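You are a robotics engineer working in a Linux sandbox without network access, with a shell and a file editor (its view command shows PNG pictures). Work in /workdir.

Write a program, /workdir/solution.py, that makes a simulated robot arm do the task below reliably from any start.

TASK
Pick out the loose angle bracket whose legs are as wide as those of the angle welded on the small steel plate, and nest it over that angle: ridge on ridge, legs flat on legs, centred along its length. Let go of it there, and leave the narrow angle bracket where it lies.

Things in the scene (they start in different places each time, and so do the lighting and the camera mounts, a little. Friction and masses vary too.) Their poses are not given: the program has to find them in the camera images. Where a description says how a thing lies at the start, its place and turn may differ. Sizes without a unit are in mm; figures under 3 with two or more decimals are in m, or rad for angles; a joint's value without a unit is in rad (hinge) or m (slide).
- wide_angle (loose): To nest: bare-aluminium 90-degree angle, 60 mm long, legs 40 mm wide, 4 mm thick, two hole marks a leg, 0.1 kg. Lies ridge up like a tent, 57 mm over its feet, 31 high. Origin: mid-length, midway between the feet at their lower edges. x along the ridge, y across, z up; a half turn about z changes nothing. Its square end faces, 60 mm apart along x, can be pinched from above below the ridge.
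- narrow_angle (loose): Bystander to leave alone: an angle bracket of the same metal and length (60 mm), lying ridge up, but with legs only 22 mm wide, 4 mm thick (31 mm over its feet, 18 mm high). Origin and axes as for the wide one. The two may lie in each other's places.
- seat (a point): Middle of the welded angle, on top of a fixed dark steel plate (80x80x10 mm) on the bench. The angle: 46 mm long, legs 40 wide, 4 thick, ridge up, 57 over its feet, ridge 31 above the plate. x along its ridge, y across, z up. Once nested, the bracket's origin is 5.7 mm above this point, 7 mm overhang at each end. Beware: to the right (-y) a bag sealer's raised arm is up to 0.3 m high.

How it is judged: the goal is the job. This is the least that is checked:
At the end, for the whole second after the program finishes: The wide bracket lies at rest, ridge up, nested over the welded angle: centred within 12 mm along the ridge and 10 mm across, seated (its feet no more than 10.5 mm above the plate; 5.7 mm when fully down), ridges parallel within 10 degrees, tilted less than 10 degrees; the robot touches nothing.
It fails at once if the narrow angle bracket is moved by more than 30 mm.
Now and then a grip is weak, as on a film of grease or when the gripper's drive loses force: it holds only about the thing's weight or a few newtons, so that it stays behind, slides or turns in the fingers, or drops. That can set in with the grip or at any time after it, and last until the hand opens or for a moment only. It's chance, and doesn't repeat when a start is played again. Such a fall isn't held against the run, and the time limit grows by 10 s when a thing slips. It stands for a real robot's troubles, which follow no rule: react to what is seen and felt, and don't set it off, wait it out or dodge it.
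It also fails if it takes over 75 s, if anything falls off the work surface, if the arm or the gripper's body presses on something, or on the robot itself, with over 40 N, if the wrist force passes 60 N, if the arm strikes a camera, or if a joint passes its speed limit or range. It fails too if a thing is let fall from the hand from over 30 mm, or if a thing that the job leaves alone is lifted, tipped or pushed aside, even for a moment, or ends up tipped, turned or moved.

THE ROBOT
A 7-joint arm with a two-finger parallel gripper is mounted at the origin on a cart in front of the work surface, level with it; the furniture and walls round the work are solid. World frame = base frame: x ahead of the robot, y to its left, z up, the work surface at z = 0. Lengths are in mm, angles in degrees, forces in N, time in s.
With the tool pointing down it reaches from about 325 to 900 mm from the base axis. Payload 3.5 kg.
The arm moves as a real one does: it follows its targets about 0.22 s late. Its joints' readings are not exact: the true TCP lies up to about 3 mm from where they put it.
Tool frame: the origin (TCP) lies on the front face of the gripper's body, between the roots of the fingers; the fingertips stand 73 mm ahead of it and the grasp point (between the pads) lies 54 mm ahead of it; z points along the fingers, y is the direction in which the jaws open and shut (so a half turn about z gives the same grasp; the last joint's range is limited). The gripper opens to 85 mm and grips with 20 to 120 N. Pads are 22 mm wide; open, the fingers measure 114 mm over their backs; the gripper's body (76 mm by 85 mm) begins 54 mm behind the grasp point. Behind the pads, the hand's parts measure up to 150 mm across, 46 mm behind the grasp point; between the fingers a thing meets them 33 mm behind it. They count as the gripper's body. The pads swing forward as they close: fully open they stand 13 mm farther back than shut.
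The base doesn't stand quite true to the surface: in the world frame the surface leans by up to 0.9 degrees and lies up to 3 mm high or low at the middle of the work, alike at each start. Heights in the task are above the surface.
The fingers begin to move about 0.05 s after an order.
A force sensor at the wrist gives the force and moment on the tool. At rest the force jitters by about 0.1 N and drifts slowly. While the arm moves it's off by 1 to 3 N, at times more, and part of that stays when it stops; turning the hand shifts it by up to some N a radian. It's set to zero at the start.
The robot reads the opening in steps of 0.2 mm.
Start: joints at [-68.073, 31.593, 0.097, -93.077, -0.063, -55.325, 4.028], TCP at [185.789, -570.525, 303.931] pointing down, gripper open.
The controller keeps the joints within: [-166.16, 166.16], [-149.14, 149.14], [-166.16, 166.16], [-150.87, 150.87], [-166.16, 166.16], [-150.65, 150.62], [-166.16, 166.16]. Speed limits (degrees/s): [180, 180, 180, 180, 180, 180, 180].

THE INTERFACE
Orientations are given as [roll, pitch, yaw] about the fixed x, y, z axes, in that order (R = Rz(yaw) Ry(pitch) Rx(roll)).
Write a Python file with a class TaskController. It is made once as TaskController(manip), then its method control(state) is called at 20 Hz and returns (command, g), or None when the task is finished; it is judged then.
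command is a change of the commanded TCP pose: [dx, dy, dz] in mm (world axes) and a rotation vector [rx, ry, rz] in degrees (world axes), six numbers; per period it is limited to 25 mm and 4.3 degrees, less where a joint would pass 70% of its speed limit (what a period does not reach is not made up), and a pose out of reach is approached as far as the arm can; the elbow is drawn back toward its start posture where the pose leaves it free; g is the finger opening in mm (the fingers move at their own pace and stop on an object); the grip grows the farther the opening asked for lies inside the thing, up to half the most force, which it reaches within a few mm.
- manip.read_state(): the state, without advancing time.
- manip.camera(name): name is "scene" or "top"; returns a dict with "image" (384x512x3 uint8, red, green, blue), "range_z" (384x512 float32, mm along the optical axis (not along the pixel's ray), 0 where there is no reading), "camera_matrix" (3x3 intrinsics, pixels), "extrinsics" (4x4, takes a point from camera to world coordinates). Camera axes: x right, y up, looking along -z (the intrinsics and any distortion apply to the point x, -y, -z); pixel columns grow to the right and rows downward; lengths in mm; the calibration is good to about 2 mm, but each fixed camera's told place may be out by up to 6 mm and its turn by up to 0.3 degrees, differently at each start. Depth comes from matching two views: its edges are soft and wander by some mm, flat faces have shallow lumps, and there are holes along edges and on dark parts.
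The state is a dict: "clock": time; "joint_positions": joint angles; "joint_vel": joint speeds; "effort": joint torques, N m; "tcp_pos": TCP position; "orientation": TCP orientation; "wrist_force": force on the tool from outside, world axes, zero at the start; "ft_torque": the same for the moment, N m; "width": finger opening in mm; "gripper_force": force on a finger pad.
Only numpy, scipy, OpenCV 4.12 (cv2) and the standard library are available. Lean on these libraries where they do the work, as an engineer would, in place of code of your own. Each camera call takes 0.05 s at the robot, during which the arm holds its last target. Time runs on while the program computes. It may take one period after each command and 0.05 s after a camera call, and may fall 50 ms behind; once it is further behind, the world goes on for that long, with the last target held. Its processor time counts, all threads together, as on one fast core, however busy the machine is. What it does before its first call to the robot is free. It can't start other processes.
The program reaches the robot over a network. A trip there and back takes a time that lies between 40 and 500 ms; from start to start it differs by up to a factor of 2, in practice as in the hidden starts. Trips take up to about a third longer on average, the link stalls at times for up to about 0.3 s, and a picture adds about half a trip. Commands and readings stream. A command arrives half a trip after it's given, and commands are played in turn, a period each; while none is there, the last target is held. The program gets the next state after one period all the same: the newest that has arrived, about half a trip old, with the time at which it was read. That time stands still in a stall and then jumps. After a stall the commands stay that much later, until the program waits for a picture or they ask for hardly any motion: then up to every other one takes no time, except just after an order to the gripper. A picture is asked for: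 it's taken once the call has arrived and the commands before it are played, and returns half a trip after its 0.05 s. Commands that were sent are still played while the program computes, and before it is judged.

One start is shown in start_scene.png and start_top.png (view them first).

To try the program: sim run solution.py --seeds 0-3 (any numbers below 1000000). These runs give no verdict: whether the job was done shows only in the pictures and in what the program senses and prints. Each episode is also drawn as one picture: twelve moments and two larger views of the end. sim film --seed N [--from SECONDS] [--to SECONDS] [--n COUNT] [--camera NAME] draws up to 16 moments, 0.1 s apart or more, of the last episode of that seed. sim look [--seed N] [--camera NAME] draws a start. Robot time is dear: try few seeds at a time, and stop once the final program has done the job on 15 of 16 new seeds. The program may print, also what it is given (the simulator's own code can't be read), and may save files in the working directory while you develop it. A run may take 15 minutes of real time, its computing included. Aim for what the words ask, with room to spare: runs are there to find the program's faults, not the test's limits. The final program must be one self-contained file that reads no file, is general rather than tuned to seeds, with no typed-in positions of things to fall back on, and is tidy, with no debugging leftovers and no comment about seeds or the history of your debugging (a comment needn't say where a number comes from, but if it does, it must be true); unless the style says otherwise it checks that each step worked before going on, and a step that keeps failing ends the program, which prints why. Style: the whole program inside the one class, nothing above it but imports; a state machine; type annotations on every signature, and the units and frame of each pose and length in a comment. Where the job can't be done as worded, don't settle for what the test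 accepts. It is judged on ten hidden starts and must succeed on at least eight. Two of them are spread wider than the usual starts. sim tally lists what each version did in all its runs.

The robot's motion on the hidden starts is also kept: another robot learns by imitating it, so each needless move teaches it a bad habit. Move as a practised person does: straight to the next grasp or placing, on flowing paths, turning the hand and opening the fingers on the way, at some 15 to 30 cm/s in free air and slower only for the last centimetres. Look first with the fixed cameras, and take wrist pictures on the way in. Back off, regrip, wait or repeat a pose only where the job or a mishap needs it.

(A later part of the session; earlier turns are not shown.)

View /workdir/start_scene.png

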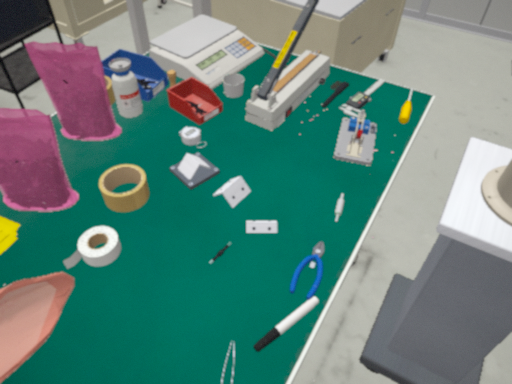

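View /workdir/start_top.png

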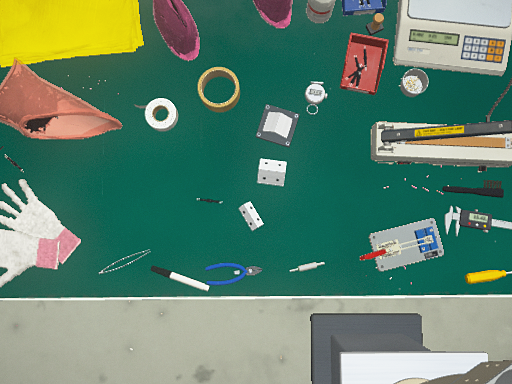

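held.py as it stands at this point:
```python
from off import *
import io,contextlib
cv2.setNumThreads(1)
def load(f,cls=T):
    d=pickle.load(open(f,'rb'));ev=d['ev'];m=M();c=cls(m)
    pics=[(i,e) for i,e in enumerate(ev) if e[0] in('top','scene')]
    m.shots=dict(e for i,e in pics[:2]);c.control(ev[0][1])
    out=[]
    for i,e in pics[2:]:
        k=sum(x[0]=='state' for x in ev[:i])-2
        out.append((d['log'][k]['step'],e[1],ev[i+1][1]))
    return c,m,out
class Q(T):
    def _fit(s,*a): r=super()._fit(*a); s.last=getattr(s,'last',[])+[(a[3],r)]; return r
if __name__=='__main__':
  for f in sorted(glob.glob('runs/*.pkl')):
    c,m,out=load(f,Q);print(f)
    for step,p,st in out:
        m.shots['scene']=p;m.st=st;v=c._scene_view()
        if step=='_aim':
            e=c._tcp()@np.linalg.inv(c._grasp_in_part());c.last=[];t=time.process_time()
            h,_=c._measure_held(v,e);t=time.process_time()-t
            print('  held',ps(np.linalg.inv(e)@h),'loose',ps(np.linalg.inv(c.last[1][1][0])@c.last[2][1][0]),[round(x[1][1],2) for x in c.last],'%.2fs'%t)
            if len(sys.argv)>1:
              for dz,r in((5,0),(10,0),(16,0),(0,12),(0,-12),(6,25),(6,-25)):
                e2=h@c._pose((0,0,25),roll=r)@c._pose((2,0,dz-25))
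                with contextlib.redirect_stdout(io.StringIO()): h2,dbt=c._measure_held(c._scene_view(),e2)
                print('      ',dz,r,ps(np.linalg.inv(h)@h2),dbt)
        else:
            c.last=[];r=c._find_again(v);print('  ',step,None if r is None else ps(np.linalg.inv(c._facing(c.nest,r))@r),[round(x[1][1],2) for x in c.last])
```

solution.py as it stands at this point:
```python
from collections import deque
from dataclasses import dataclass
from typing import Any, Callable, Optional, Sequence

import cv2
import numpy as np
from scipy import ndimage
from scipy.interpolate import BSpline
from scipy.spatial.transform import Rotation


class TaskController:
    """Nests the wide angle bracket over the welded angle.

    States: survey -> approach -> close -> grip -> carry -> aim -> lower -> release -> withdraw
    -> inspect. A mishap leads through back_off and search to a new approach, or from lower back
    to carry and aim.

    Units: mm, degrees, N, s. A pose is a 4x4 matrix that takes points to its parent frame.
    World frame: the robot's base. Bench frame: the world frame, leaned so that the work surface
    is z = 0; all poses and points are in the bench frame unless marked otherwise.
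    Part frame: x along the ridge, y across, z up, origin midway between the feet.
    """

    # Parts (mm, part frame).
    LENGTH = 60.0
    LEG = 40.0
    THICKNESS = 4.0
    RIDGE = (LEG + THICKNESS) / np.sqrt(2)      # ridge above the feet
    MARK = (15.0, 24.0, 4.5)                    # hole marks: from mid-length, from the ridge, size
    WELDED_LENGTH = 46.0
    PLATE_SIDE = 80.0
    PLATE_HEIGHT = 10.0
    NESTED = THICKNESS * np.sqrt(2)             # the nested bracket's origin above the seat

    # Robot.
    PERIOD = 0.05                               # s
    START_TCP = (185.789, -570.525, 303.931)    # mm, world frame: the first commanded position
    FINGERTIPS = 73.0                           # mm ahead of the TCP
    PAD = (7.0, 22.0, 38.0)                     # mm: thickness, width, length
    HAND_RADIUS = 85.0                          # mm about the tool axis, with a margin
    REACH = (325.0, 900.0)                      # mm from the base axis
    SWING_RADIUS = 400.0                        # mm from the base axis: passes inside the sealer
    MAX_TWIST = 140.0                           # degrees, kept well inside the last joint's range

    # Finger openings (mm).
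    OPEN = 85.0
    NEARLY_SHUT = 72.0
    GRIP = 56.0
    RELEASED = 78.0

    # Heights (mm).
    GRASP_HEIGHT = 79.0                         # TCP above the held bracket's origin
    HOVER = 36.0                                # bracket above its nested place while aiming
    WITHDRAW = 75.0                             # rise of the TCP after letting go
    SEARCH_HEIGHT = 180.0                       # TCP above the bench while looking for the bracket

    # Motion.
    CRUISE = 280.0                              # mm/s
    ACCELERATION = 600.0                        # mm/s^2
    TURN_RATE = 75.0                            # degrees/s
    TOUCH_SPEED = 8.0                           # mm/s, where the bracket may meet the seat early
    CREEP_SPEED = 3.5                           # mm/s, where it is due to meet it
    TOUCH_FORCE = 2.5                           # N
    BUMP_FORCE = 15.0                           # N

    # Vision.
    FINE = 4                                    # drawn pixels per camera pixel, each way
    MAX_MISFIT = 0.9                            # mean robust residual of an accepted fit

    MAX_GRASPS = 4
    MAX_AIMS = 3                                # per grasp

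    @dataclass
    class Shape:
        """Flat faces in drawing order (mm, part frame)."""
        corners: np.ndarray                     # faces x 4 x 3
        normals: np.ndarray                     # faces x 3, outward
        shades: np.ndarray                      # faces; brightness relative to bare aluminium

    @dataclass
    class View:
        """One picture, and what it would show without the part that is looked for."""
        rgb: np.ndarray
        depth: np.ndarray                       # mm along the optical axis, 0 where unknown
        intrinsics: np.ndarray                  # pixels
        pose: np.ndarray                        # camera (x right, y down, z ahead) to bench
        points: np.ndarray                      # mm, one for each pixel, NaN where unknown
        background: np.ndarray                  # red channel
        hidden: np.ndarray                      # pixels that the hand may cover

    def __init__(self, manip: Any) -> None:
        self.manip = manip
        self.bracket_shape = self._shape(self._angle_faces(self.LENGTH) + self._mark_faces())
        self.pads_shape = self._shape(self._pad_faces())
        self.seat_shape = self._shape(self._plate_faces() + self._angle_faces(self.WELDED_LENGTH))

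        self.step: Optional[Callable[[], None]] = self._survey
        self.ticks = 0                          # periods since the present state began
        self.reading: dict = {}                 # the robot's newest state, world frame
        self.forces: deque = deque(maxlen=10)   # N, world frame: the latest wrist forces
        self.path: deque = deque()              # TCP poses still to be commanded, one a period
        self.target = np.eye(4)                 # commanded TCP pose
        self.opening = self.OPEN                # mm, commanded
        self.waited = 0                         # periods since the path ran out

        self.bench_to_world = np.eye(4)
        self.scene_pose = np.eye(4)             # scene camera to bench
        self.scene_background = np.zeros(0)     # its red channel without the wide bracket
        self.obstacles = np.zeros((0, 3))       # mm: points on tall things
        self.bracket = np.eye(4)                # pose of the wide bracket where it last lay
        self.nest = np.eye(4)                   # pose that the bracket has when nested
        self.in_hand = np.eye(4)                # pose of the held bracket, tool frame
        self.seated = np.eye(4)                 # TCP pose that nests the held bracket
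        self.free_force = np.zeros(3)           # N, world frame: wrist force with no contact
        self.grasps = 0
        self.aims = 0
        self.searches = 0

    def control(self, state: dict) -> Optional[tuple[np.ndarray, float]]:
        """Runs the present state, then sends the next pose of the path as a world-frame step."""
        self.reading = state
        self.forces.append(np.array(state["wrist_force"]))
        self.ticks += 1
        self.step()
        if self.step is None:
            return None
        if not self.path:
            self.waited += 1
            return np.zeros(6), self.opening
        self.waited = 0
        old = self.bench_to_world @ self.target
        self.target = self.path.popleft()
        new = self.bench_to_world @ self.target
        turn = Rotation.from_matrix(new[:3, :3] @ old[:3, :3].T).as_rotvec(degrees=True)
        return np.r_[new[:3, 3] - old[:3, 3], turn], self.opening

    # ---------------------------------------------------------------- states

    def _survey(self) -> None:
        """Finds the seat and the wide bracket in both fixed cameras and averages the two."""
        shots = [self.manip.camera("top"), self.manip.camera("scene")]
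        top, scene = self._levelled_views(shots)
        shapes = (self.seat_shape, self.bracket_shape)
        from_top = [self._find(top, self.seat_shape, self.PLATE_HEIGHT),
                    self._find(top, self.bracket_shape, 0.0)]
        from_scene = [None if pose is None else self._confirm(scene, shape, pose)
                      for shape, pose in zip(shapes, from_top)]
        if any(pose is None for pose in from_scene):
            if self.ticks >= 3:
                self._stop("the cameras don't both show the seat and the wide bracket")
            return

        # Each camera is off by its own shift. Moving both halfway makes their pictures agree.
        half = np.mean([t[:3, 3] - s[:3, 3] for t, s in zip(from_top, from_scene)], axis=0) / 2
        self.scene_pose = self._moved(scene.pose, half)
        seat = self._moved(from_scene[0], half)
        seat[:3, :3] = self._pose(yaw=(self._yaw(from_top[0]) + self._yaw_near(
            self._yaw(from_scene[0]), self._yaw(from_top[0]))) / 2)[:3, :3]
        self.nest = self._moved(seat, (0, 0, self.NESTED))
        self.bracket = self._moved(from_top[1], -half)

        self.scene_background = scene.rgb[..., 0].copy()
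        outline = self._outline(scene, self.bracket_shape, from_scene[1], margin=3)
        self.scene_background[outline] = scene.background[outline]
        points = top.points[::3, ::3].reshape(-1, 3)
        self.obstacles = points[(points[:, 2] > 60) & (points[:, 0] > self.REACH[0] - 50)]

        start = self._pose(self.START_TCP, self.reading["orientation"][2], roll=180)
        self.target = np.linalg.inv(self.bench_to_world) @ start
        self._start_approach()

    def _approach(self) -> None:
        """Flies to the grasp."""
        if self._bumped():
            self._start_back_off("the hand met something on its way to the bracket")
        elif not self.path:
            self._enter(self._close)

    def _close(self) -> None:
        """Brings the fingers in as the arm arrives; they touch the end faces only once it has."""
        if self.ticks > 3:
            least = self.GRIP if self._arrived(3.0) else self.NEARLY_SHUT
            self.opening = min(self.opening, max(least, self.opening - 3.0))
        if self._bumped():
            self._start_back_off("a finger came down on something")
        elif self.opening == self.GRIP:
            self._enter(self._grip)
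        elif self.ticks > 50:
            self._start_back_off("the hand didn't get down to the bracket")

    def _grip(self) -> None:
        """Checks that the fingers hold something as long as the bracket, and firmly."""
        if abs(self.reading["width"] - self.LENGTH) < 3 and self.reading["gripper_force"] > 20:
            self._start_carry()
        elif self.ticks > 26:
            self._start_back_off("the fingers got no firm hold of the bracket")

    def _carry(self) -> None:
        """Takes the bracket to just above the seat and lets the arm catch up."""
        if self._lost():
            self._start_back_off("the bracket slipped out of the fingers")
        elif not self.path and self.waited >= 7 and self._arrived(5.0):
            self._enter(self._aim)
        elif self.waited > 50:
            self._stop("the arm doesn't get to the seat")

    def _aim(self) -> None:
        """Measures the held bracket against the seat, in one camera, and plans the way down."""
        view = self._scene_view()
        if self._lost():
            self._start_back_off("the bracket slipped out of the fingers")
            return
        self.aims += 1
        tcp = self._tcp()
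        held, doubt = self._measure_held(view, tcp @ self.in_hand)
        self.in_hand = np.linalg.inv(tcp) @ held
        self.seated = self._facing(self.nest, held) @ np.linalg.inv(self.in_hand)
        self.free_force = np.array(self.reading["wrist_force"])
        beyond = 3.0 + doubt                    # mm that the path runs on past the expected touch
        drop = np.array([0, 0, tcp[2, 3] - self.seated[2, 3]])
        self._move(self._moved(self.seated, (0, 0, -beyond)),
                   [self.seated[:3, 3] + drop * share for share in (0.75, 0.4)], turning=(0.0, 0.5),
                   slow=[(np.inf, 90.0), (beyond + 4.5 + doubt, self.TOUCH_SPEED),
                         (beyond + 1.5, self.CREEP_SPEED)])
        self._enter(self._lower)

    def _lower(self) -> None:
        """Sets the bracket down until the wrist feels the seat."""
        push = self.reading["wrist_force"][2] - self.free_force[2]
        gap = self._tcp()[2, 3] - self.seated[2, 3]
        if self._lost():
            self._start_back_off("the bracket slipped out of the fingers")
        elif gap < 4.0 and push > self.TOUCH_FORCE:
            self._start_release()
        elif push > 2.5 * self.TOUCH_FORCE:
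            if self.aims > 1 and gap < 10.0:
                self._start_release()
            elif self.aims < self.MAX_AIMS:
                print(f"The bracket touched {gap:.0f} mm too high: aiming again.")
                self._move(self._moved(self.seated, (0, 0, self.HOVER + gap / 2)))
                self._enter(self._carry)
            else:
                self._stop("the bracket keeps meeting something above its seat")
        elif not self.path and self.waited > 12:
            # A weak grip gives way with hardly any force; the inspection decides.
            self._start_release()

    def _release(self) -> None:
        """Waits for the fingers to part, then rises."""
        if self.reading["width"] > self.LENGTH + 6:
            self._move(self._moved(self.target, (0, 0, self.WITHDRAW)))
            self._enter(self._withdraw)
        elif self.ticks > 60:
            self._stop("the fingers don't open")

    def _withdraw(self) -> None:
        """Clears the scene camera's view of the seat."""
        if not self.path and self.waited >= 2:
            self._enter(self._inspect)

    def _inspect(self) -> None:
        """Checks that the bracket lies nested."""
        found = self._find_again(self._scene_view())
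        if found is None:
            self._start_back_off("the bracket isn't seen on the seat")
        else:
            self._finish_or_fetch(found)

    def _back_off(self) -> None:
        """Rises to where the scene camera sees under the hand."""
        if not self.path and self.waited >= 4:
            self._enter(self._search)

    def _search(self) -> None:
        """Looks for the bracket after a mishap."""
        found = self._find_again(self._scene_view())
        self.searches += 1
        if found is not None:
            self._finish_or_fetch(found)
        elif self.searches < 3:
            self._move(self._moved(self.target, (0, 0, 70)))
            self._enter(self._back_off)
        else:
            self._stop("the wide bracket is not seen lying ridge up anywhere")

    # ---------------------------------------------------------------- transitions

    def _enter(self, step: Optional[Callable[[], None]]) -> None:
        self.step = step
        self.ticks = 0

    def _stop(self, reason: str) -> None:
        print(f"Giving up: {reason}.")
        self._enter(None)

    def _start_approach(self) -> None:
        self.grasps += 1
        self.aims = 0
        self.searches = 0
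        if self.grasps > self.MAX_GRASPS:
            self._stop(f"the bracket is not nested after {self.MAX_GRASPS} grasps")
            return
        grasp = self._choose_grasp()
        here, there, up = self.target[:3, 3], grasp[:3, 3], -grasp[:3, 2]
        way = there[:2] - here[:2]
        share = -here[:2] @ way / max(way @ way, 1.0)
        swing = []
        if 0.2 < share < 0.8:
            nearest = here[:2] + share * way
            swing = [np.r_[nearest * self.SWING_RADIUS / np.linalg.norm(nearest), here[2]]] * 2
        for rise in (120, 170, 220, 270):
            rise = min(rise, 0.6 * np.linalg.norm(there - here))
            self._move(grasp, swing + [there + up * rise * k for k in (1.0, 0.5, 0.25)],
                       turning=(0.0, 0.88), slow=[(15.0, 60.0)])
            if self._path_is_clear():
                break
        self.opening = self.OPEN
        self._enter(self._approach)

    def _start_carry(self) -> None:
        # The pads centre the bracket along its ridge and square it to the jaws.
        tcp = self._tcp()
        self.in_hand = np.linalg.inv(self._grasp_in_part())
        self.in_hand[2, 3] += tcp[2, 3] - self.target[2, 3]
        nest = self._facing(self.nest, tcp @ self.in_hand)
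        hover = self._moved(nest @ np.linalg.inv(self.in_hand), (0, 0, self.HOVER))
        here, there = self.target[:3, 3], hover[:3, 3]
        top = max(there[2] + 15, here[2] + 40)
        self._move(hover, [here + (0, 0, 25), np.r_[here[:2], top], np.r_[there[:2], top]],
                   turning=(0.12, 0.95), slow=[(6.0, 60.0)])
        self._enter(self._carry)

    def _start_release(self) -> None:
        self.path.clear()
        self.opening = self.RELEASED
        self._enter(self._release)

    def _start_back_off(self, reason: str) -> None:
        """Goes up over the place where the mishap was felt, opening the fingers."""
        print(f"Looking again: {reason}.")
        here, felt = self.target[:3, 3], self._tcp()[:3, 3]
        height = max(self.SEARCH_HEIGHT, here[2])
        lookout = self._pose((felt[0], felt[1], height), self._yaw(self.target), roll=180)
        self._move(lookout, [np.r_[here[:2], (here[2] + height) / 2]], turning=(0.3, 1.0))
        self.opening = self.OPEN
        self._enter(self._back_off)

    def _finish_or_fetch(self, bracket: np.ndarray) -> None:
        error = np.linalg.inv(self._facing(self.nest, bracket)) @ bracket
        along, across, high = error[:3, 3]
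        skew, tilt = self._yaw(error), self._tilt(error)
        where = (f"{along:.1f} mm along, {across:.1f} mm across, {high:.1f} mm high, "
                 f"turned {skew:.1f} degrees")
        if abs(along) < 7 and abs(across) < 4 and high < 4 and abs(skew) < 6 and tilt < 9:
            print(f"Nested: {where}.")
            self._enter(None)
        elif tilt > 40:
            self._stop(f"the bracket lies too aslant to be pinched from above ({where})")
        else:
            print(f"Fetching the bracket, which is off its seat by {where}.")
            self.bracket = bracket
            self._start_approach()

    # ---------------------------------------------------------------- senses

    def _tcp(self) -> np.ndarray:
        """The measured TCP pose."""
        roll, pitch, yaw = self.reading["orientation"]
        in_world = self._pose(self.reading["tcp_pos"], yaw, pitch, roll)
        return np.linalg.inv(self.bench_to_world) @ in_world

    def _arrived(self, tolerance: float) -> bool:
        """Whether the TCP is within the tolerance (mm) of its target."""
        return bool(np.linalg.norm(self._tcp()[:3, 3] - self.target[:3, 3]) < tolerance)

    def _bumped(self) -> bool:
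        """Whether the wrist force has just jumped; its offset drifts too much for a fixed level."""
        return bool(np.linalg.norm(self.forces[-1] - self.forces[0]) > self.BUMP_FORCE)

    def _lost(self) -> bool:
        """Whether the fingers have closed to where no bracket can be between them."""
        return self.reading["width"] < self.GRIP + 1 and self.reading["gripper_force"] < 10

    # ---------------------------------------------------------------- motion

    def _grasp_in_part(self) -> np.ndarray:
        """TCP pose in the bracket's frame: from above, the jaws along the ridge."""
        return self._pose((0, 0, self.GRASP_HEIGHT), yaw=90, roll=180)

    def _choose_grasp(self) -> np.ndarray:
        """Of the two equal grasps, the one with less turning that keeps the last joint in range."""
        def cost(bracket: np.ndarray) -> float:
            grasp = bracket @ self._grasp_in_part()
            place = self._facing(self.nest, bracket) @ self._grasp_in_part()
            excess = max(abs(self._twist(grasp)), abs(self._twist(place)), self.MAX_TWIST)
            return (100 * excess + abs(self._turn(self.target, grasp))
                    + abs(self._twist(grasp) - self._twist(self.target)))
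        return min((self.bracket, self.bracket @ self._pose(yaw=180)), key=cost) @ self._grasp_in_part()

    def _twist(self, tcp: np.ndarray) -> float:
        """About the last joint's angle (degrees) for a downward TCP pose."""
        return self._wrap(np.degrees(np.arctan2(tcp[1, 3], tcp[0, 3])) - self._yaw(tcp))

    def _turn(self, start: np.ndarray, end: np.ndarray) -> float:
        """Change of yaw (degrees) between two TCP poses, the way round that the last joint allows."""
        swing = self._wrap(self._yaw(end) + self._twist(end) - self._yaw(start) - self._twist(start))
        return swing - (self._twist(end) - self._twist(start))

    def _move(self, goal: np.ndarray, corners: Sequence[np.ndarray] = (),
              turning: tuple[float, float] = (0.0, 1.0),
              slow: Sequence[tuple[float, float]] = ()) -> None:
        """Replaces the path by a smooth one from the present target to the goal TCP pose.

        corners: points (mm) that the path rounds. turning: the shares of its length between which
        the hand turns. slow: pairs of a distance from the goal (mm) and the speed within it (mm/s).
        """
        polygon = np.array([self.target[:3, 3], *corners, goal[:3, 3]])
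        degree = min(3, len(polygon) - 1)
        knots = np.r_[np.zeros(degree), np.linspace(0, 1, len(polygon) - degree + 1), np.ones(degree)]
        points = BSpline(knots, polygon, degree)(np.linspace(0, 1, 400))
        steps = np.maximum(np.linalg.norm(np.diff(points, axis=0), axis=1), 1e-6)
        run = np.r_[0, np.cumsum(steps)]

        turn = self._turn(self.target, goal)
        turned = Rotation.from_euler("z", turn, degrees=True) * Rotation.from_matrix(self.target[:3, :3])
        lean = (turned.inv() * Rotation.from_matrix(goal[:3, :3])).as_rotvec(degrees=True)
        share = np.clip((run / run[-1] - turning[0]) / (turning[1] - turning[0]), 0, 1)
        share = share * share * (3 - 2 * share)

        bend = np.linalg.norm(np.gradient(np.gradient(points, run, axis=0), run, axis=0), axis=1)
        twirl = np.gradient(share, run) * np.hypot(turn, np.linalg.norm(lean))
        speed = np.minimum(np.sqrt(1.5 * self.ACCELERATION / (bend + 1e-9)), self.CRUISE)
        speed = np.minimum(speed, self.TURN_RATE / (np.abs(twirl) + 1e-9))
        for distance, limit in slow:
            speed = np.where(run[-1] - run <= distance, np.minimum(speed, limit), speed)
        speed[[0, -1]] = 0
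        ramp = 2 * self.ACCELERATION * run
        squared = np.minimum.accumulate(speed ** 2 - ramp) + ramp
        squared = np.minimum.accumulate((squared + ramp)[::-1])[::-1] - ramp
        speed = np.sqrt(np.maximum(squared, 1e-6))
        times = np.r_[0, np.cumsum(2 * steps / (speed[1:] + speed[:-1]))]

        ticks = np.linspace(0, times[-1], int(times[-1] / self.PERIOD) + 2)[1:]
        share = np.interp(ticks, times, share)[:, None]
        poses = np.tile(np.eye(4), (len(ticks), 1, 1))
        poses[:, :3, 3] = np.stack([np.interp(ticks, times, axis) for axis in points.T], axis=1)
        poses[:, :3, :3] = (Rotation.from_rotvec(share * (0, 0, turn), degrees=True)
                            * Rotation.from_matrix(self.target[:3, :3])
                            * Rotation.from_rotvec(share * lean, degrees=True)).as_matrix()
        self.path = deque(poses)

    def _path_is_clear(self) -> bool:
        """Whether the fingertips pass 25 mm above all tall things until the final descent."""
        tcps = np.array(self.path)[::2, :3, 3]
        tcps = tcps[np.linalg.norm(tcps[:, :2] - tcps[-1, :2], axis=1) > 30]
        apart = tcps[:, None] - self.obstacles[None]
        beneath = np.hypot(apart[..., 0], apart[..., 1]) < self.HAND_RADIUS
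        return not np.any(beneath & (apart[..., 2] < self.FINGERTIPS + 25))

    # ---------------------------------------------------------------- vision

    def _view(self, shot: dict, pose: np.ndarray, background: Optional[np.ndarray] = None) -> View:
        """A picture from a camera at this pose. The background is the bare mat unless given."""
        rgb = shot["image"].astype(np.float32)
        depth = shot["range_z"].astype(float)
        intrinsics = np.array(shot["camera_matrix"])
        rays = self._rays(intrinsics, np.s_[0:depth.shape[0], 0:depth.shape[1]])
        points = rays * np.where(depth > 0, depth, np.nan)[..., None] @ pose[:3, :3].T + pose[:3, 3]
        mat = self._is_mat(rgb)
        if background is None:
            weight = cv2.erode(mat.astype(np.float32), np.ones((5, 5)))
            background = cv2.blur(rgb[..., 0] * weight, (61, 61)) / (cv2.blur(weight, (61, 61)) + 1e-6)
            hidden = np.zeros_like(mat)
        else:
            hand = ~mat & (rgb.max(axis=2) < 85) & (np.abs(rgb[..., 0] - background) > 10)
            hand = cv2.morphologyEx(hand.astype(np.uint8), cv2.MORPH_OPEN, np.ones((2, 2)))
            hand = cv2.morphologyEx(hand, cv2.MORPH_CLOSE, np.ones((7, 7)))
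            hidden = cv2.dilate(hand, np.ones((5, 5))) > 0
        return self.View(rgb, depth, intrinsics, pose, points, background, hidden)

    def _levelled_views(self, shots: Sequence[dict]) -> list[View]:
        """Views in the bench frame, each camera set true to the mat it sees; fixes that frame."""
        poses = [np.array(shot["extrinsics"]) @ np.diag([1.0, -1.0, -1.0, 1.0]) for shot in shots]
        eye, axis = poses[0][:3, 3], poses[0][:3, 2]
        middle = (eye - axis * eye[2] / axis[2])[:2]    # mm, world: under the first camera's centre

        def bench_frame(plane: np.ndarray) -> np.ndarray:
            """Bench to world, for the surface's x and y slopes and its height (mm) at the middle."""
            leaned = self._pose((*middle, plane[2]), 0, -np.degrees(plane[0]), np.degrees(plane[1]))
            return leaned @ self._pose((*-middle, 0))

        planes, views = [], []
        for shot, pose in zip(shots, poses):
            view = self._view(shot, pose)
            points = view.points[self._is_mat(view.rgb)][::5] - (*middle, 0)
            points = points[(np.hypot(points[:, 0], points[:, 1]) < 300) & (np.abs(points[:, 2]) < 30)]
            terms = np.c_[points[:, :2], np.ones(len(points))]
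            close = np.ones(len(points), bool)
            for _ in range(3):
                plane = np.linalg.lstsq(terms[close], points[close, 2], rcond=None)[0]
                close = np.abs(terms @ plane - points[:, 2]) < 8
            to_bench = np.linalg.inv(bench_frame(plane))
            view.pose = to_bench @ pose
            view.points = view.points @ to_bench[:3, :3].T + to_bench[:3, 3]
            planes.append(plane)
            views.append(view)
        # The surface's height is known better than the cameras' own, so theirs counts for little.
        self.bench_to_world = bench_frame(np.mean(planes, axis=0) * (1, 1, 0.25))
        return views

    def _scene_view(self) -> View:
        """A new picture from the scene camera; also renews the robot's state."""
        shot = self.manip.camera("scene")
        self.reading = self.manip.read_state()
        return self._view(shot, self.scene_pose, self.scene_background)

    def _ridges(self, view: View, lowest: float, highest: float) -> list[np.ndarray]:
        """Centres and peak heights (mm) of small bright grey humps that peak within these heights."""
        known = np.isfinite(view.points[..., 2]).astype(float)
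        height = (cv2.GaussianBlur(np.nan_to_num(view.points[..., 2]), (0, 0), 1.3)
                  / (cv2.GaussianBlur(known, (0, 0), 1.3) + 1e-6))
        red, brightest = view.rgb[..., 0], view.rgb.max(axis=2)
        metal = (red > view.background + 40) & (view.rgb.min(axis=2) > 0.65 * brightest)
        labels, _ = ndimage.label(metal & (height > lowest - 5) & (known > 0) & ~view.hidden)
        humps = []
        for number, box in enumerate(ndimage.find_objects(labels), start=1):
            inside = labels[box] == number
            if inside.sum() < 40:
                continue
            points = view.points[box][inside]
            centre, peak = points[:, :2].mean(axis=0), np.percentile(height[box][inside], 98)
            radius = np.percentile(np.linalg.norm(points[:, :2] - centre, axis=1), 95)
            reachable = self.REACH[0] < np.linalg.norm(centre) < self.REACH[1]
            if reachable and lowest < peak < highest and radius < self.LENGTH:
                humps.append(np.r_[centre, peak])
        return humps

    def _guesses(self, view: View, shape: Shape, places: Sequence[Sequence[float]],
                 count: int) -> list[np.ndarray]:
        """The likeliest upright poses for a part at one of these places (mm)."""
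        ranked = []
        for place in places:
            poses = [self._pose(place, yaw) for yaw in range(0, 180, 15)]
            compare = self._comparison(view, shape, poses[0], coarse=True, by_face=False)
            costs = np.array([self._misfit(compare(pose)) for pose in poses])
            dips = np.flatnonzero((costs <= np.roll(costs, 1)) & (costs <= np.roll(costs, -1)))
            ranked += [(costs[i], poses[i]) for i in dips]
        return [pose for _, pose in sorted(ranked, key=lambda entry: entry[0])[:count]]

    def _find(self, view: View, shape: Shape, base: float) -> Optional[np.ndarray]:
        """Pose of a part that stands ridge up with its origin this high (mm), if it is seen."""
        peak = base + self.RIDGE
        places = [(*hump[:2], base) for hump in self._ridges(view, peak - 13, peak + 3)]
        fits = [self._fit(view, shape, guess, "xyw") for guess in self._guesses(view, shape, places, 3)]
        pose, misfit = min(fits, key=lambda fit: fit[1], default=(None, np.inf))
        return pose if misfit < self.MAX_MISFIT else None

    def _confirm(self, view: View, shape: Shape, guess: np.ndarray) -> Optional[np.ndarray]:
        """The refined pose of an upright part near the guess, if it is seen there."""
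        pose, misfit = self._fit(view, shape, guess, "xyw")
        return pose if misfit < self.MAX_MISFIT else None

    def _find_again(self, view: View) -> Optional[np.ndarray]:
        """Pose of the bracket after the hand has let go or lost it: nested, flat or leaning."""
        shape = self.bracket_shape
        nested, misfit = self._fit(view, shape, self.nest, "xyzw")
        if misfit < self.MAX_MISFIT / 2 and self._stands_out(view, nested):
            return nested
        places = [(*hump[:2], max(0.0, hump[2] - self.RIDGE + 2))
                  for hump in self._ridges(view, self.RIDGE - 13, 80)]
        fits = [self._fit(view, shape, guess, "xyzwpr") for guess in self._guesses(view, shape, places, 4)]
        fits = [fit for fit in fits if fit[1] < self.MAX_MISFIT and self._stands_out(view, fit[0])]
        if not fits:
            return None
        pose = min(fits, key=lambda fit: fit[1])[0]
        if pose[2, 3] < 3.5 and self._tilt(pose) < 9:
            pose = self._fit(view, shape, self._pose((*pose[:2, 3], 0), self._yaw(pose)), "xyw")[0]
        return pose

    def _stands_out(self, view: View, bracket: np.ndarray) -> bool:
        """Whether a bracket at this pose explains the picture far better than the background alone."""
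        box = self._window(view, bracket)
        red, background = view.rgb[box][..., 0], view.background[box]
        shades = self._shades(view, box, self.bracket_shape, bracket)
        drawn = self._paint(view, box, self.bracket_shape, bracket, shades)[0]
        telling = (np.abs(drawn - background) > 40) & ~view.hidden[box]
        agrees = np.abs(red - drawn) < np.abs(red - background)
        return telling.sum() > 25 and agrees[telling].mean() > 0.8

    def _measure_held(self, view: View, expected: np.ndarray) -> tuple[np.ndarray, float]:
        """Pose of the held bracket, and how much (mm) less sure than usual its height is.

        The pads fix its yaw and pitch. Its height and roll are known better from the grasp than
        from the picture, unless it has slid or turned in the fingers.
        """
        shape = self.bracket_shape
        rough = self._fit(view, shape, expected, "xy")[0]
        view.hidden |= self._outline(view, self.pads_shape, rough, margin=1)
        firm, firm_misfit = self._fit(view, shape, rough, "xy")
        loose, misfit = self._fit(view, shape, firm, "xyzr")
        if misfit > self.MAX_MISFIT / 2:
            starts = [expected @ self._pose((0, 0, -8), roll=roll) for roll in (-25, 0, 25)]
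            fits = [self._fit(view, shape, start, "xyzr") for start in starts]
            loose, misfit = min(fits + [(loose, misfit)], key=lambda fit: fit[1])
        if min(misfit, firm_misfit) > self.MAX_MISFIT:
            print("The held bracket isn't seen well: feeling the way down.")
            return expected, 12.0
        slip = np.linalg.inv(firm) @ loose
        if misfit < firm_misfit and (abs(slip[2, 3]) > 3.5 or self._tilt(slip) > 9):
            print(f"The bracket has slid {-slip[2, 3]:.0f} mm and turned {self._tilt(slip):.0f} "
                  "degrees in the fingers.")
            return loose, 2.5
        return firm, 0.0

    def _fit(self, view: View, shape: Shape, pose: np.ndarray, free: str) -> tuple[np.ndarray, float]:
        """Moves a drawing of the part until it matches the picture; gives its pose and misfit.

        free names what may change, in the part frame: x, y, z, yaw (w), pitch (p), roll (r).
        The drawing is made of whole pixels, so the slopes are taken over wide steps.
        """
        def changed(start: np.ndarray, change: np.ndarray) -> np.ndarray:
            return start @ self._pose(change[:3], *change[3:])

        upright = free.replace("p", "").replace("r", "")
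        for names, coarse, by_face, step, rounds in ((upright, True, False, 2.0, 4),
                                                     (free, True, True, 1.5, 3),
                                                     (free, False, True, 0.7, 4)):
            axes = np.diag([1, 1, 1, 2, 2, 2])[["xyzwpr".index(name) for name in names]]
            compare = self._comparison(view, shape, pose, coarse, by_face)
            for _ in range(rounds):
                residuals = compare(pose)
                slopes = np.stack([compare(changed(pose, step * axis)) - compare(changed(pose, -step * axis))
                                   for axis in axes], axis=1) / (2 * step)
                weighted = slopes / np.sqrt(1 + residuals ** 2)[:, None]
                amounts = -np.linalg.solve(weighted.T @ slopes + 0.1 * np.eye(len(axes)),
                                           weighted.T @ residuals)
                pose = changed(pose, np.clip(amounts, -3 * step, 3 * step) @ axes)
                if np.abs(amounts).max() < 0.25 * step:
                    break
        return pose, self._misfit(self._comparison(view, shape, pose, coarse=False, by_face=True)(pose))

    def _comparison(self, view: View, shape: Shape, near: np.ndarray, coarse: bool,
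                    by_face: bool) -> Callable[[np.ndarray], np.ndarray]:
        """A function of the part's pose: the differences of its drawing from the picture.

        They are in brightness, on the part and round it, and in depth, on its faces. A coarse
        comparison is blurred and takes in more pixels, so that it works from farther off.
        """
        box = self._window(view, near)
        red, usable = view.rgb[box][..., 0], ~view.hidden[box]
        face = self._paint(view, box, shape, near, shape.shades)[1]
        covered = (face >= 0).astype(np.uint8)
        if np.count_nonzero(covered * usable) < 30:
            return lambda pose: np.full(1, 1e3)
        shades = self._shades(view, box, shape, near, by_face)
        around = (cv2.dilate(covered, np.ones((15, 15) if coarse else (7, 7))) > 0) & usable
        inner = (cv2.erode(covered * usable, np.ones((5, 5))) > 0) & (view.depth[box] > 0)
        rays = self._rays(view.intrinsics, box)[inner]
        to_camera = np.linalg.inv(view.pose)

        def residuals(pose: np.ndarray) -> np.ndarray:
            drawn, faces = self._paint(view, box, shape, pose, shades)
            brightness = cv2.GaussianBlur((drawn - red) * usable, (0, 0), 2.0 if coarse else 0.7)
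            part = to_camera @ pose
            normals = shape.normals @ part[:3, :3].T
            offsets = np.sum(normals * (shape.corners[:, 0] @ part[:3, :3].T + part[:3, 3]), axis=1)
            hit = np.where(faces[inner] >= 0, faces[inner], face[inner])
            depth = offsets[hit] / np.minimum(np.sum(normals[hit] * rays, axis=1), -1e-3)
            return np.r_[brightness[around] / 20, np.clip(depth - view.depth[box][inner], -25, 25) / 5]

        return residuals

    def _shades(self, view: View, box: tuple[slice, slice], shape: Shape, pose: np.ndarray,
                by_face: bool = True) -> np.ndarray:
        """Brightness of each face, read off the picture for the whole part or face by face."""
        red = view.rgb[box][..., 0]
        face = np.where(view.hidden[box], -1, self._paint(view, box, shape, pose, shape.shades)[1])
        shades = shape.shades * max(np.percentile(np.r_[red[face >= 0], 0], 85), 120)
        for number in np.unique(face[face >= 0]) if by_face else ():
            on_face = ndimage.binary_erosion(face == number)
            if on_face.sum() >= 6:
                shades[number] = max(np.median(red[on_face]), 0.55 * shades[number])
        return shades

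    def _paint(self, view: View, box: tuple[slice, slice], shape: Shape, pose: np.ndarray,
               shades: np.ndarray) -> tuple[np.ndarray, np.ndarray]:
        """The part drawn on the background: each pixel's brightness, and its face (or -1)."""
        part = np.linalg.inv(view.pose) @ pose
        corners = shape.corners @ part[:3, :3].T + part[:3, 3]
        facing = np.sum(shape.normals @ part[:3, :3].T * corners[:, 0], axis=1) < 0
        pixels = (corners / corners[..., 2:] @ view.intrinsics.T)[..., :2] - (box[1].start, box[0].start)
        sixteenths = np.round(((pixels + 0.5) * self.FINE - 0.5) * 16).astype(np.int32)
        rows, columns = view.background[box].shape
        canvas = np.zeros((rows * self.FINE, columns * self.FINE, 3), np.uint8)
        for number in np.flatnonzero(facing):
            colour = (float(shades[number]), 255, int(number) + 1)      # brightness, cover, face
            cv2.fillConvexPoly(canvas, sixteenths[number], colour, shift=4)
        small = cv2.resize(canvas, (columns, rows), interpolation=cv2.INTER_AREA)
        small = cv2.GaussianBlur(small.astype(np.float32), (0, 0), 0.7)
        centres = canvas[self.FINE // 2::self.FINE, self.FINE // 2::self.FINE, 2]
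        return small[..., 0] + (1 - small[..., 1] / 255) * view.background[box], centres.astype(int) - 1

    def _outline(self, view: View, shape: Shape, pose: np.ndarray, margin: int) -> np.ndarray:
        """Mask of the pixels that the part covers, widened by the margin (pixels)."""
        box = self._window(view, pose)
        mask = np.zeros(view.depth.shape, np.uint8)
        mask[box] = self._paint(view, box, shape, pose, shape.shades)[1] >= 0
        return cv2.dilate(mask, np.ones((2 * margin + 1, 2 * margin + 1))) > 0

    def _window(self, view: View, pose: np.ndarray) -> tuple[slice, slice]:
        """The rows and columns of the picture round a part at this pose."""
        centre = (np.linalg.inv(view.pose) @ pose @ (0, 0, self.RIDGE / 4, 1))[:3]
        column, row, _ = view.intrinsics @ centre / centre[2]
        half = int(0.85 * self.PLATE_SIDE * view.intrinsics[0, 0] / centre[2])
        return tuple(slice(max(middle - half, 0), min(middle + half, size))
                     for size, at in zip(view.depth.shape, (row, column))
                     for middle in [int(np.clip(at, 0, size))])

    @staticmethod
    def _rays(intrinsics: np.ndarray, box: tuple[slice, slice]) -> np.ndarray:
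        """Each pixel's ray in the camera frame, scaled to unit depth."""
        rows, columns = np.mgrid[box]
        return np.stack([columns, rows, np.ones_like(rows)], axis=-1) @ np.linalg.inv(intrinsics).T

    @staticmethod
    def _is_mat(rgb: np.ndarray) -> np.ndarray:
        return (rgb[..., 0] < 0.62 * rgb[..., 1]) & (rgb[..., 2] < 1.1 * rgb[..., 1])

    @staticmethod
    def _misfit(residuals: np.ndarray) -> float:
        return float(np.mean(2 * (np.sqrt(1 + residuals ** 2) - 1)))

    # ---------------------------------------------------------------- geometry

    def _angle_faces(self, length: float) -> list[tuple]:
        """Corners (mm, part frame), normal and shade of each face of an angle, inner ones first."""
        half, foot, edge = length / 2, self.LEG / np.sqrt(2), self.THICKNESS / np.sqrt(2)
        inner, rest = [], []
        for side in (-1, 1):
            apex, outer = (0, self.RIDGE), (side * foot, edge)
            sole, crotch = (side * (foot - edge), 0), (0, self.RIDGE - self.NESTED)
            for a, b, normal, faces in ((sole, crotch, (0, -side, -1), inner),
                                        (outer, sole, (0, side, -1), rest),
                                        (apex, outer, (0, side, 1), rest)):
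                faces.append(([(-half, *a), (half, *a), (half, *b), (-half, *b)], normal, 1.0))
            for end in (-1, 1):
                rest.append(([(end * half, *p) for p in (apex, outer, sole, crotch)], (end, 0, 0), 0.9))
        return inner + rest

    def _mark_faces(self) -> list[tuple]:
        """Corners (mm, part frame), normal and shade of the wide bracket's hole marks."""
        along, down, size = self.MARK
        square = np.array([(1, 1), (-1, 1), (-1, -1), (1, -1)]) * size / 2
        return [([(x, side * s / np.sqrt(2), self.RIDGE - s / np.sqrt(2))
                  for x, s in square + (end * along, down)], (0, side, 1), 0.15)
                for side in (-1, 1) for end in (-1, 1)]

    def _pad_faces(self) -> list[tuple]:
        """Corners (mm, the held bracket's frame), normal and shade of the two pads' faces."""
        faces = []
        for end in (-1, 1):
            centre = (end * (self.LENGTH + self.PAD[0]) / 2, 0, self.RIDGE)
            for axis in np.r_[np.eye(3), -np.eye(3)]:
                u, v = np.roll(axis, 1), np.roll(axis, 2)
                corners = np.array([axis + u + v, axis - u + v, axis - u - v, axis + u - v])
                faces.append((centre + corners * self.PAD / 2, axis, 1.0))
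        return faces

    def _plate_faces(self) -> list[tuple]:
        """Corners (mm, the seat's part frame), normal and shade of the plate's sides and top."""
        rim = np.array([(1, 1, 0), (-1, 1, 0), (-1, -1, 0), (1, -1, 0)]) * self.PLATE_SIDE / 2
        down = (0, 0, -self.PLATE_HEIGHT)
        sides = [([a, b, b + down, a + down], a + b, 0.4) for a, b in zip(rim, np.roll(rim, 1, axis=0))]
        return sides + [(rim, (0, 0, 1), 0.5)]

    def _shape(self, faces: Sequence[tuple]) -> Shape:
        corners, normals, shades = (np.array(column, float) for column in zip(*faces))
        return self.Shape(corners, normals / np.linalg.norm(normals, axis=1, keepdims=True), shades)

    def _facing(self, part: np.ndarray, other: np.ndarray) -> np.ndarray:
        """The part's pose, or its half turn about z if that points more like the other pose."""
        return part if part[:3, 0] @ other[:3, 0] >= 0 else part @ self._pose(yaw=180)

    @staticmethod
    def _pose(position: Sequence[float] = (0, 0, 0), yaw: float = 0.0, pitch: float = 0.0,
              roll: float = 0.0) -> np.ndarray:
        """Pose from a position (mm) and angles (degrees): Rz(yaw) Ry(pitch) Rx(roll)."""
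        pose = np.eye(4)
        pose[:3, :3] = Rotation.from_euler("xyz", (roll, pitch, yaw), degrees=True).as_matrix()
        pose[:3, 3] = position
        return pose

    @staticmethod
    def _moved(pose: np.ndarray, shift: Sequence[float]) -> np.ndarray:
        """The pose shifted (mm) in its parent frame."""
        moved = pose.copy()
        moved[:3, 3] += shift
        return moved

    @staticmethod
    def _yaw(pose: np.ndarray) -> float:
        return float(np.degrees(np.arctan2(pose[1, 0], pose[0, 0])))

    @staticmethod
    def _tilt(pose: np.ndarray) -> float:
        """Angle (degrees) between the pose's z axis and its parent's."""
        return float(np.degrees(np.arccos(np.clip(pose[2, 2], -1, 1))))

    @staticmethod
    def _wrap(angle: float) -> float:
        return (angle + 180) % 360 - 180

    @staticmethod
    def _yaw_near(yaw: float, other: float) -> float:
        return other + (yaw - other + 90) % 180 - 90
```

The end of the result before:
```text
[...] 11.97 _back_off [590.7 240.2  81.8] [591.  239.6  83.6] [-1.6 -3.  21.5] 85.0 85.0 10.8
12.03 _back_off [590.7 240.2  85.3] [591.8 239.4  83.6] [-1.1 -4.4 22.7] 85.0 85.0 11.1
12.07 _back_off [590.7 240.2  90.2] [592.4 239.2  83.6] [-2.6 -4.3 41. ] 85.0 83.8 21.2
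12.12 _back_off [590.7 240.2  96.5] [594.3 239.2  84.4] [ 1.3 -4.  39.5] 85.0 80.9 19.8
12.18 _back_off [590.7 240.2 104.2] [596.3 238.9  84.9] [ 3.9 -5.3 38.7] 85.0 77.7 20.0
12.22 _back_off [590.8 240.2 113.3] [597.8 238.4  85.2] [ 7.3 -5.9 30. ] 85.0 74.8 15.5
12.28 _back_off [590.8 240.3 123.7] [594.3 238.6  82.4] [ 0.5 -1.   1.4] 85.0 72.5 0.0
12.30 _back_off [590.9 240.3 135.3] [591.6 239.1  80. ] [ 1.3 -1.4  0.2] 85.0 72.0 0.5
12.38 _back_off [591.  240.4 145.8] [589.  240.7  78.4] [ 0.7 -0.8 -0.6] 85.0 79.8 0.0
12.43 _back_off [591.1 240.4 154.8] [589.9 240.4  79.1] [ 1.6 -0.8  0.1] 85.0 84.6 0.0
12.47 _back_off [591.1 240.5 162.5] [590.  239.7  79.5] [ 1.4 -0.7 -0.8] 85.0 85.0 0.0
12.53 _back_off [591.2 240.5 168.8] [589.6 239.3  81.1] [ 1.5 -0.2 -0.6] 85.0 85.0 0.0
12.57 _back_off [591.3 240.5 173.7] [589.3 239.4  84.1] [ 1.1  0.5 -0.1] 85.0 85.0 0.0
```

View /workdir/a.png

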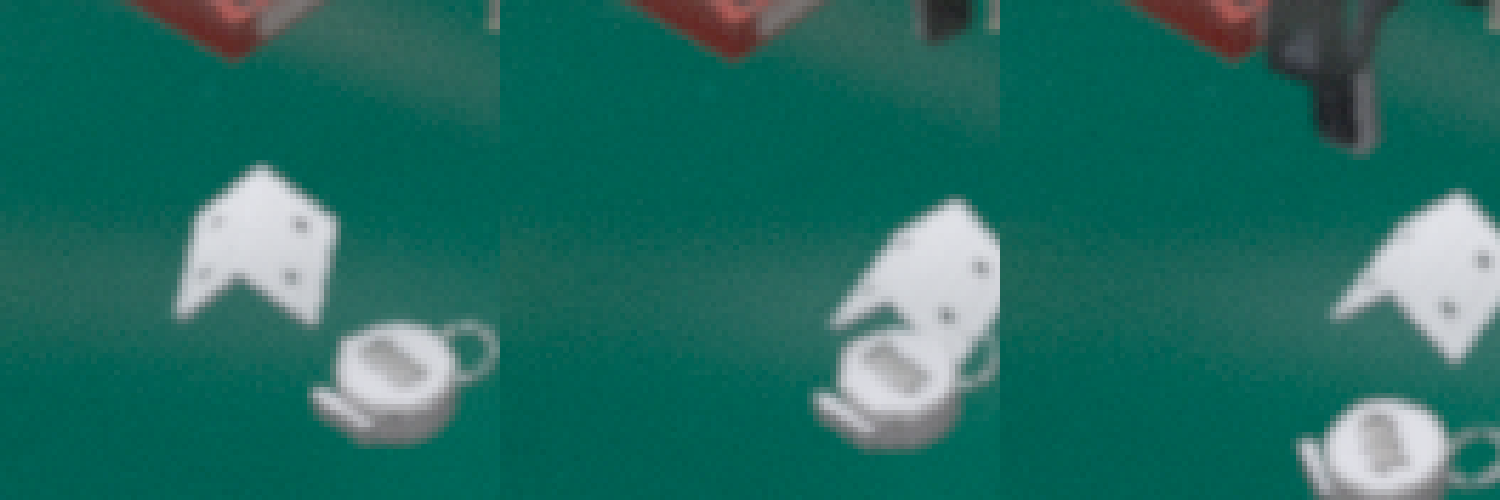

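```bash
cd /workdir; python3 - <<'E'
exec(open('ed.py').read())
rep("from dataclasses import dataclass\n","from dataclasses import dataclass\nfrom itertools import product\n")
rep("    FINGERTIPS = 73.0                           # mm ahead of the TCP\n","    FINGERTIPS = 73.0                           # mm ahead of the TCP, when shut\n    PAD_SWING = 13.0                            # mm that they stand farther back when open\n")
rep("    MAX_GRASPS = 4\n","    MAX_GRASPS = 5\n")
rep("    BUMP_FORCE = 15.0                           # N\n","    BUMP_FORCE = 8.0                            # N\n")
rep("    def __init__(self",'''    @dataclass(frozen=True)
    class Pinch:
        """How the hand comes down on the bracket: its opening and its offsets (mm, part frame)."""
        opening: float
        along: float
        across: float
        rise: float

    def __init__(self''')
rep("        self.obstacles = np.zeros((0, 3))       # mm: points on tall things\n","        self.obstacles = np.zeros((0, 3))       # mm: points on top of everything but the bracket\n")
rep("        self.in_hand = np.eye(4) ","        self.pinch = self.Pinch(self.OPEN, 0, 0, 0)\n        self.blocked: list[float] = []          # mm: offsets along the ridge at which a finger hit\n        self.in_hand = np.eye(4) ")
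between("        points = top.points[::3","        start = self._pose(self.START","        self.obstacles = self._tops(top, ~self._outline(top, self.bracket_shape, from_top[1], 2)) - half\n\n")
rep("""            self._start_back_off("the hand met something on its way to the bracket")""","""            self._start_back_off_from_bump()""")
rep("""            self._start_back_off("a finger came down on something")""","""            self._start_back_off_from_bump()""")
rep("    def _finish_or_fetch(",'''    def _start_back_off_from_bump(self) -> None:
        self.blocked.append(self.pinch.along)
        self._start_back_off("the hand met something on its way down to the bracket")

    def _finish_or_fetch(''')
rep("""        self.opening = self.OPEN
        self._enter(self._back_off)""","""        self.opening = max(self.opening, self.NEARLY_SHUT)
        self._enter(self._back_off)""")
rep("""        grasp = self._choose_grasp()
""","""        self.bracket = self._easier_half_turn(self.bracket)
        self.pinch, room = self._choose_pinch()
        slow = [(15.0, 60.0)]
        if room < 6:
            slow.append((self.RIDGE + 6 - self._tip_height(self.pinch.opening, self.pinch.rise), 6.0))
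        offsets = (self.pinch.along, self.pinch.across, self.pinch.rise)
        grasp = self.bracket @ self._pose(offsets) @ self._grasp_in_part()
""")
rep("turning=(0.0, 0.88), slow=[(15.0, 60.0)])","turning=(0.0, 0.88 if swing else 0.7), slow=slow)")
rep("""        self.opening = self.OPEN
        self._enter(self._approach)""","""        self.opening = self.pinch.opening
        self._enter(self._approach)""")
rep("""        self.in_hand = np.linalg.inv(self._grasp_in_part())
        self.in_hand[2, 3] += tcp[2, 3] - self.target[2, 3]
""","""        rise = self.pinch.rise + tcp[2, 3] - self.target[2, 3]
        self.in_hand = np.linalg.inv(self._pose((0, self.pinch.across, rise)) @ self._grasp_in_part())
""")
rep("""        top = max(there[2] + 15, here[2] + 40)
""","""        way = np.linspace(here[:2], there[:2], 12)
        beneath = np.linalg.norm(self.obstacles[:, None, :2] - way, axis=2).min(axis=1) < 45
        highest = self.obstacles[beneath, 2].max(initial=0) + self.GRASP_HEIGHT + rise
        top = max(there[2] + 15, here[2] + 40, highest + 20)
""")
between("    def _bumped(","    def _lost(",'''    def _bumped(self) -> bool:
        """Whether the wrist force has just jumped; its offset drifts too much for a fixed level.

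        The reading is rougher in fast flight than low down, where the hand is slow.
        """
        jump = self.forces[-1] - self.forces[0]
        low = self._tcp()[2, 3] < self.bracket[2, 3] + self.GRASP_HEIGHT + 35
        return bool(np.linalg.norm(jump) > 2.5 * self.BUMP_FORCE or (low and jump[2] > self.BUMP_FORCE))

''')
between("    def _choose_grasp(","    def _twist(",'''    def _easier_half_turn(self, bracket: np.ndarray) -> np.ndarray:
        """Of the bracket's two equal poses, the one grasped with less turning, within the wrist's range."""
        def cost(pose: np.ndarray) -> float:
            grasp = pose @ self._grasp_in_part()
            place = self._facing(self.nest, pose) @ self._grasp_in_part()
            excess = max(abs(self._twist(grasp)), abs(self._twist(place)), self.MAX_TWIST)
            return (100 * excess + abs(self._turn(self.target, grasp))
                    + abs(self._twist(grasp) - self._twist(self.target)))
        return min((bracket, bracket @ self._pose(yaw=180)), key=cost)

    def _choose_pinch(self) -> tuple[Pinch, float]:
        """The plainest pinch that leaves the fingers room, and that room (mm)."""
        points = (self.obstacles - self.bracket[:3, 3]) @ self.bracket[:3, :3]
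        x, y, z = points[(np.abs(points[:, 0]) < 75) & (np.abs(points[:, 1]) < 30)].T
        half = self.LENGTH / 2

        def room(pinch: TaskController.Pinch) -> float:
            out = np.abs(x - pinch.along)
            # A finger covers this point lowest with its back, on its way in.
            passing = np.clip(2 * (out - self.PAD[0]), self.LENGTH, pinch.opening)
            above_tip = z - self._tip_height(passing, pinch.rise)
            back = pinch.opening / 2 + self.PAD[0] + np.clip(above_tip / 4, 0, 7)
            apart = np.max([out - back, half - out, np.abs(y - pinch.across) - self.PAD[1] / 2,
                            -2 * above_tip], axis=0)
            return min(apart.min(initial=9.0), pinch.opening / 2 - half - abs(pinch.along))

        def merit(pinch: TaskController.Pinch) -> float:
            return (room(pinch) - 0.15 * (pinch.rise + abs(pinch.along) + abs(pinch.across))
                    + 0.02 * pinch.opening - 5 * self.blocked.count(pinch.along))

        choices = product((self.OPEN, 79, self.NEARLY_SHUT), (0, 3, -3, 6, -6), (0, 4, -4), (0, 5, 9))
        best = max((self.Pinch(*choice) for choice in choices), key=merit)
        return best, 0.0 if self.blocked else room(best)

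    def _tip_height(self, opening: np.ndarray | float, rise: float) -> np.ndarray | float:
        """Fingertips above the bracket's feet (mm) at this opening, in a pinch raised this much."""
        swing = self.PAD_SWING * (opening / self.OPEN) ** 2
        return self.GRASP_HEIGHT + rise - self.FINGERTIPS + swing

''')
rep("        apart = tcps[:, None] - self.obstacles[None]\n","        apart = tcps[:, None] - self.obstacles[self.obstacles[:, 2] > 60][::4]\n")
rep("""            hand = ~mat &""","""            background = np.where(cv2.erode(mat.astype(np.uint8), np.ones((5, 5))), rgb[..., 0], background)
            hand = ~mat &""")
between("    def _ridges(","        red, brightest",'''    @staticmethod
    def _heights(view: View) -> np.ndarray:
        """Each pixel's height (mm), smoothed over noise and small holes."""
        known = np.isfinite(view.points[..., 2]).astype(float)
        return (cv2.GaussianBlur(np.nan_to_num(view.points[..., 2]), (0, 0), 1.3)
                / (cv2.GaussianBlur(known, (0, 0), 1.3) + 1e-6))

    def _tops(self, view: View, wanted: np.ndarray) -> np.ndarray:
        """Points (mm) on the things on the bench. Depth rounds their edges off; colour restores them."""
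        things = wanted & ~self._is_mat(view.rgb)
        height = cv2.dilate(self._heights(view) * things, np.ones((5, 5)))
        things &= height > 6
        rays = self._rays(view.intrinsics, np.s_[:len(height), :len(height.T)])[things] @ view.pose[:3, :3].T
        points = view.pose[:3, 3] + rays * ((height[things] - view.pose[2, 3]) / rays[:, 2])[:, None]
        distance = np.hypot(points[:, 0], points[:, 1])
        return points[(points[:, 0] > self.REACH[0] - 50) & (distance < self.REACH[1])]

    def _ridges(self, view: View, lowest: float, highest: float) -> list[np.ndarray]:
        """Centres and peak heights (mm) of small bright grey humps that peak within these heights."""
        height = self._heights(view)
''')
rep("& (known > 0) & ~view.hidden","& (view.depth > 0) & ~view.hidden")
rep("np.s_[:len(height), :len(height.T)]","np.s_[0:height.shape[0], 0:height.shape[1]]")
rep("""        view.hidden |= self._outline(view, self.pads_shape, rough, margin=1)""","""        pads = rough @ self._pose((0, self.pinch.across, self.pinch.rise))
        view.hidden |= self._outline(view, self.pads_shape, pads, margin=1)""")
save()
E
cat > pin.py <<'E'
from held import *
for f in sorted(glob.glob('runs/*.pkl')):
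    t=time.process_time();c,m,out=load(f);print(f,'%.2f'%(time.process_time()-t),ps(c.bracket)[[0,1,3]],c._choose_pinch(),len(c.obstacles),len(c.path))
    for step,p,st in out:
        if step=='_search':
            m.shots['scene']=p;m.st=st;r=c._find_again(c._scene_view())
            if r is not None: c.bracket=r;print('    ',c._choose_pinch())
            else: print('     none')
    L=pickle.load(open(f,'rb'))['log'];F=np.array([l['wrist_force'] for l in L]);k=[i for i,l in enumerate(L) if l['step'] in('_approach','_close') and i>9]
    J=F[k]-F[np.array(k)-9];low=np.array([L[i]['tcp_pos'][2]<115 for i in k]);print('     jump',np.linalg.norm(J,axis=1).max().round(1),J[low,2].max().round(1))
E
OMP_NUM_THREADS=1 python3 pin.py; python3 -V
```

```text
runs/410_211.pkl 0.30 [660.44 258.6  -65.74] (TaskController.Pinch(opening=85.0, along=0, across=0, rise=0), np.float64(9.0)) 24656 89
     (TaskController.Pinch(opening=85.0, along=-6, across=0, rise=9), np.float64(1.3534691004390496))
     (TaskController.Pinch(opening=85.0, along=-6, across=0, rise=9), np.float64(5.253567094317994))
     none
     none
     jump 6.1 2.9
runs/424_218.pkl 0.29 [551.76 393.24 -40.61] (TaskController.Pinch(opening=85.0, along=0, across=0, rise=0), np.float64(9.0)) 25248 94
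Python 3.13.15
Traceback (most recent call last):
  File "/workdir/pin.py", line 10, in <module>
    J=F[k]-F[np.array(k)-9];low=np.array([L[i]['tcp_pos'][2]<115 for i in k]);print('     jump',np.linalg.norm(J,axis=1).max().round(1),J[low,2].max().round(1))
                                                                                                                                        ~~~~~~~~~~~~^^
ValueError: zero-size array to reduction operation maximum which has no identity
```

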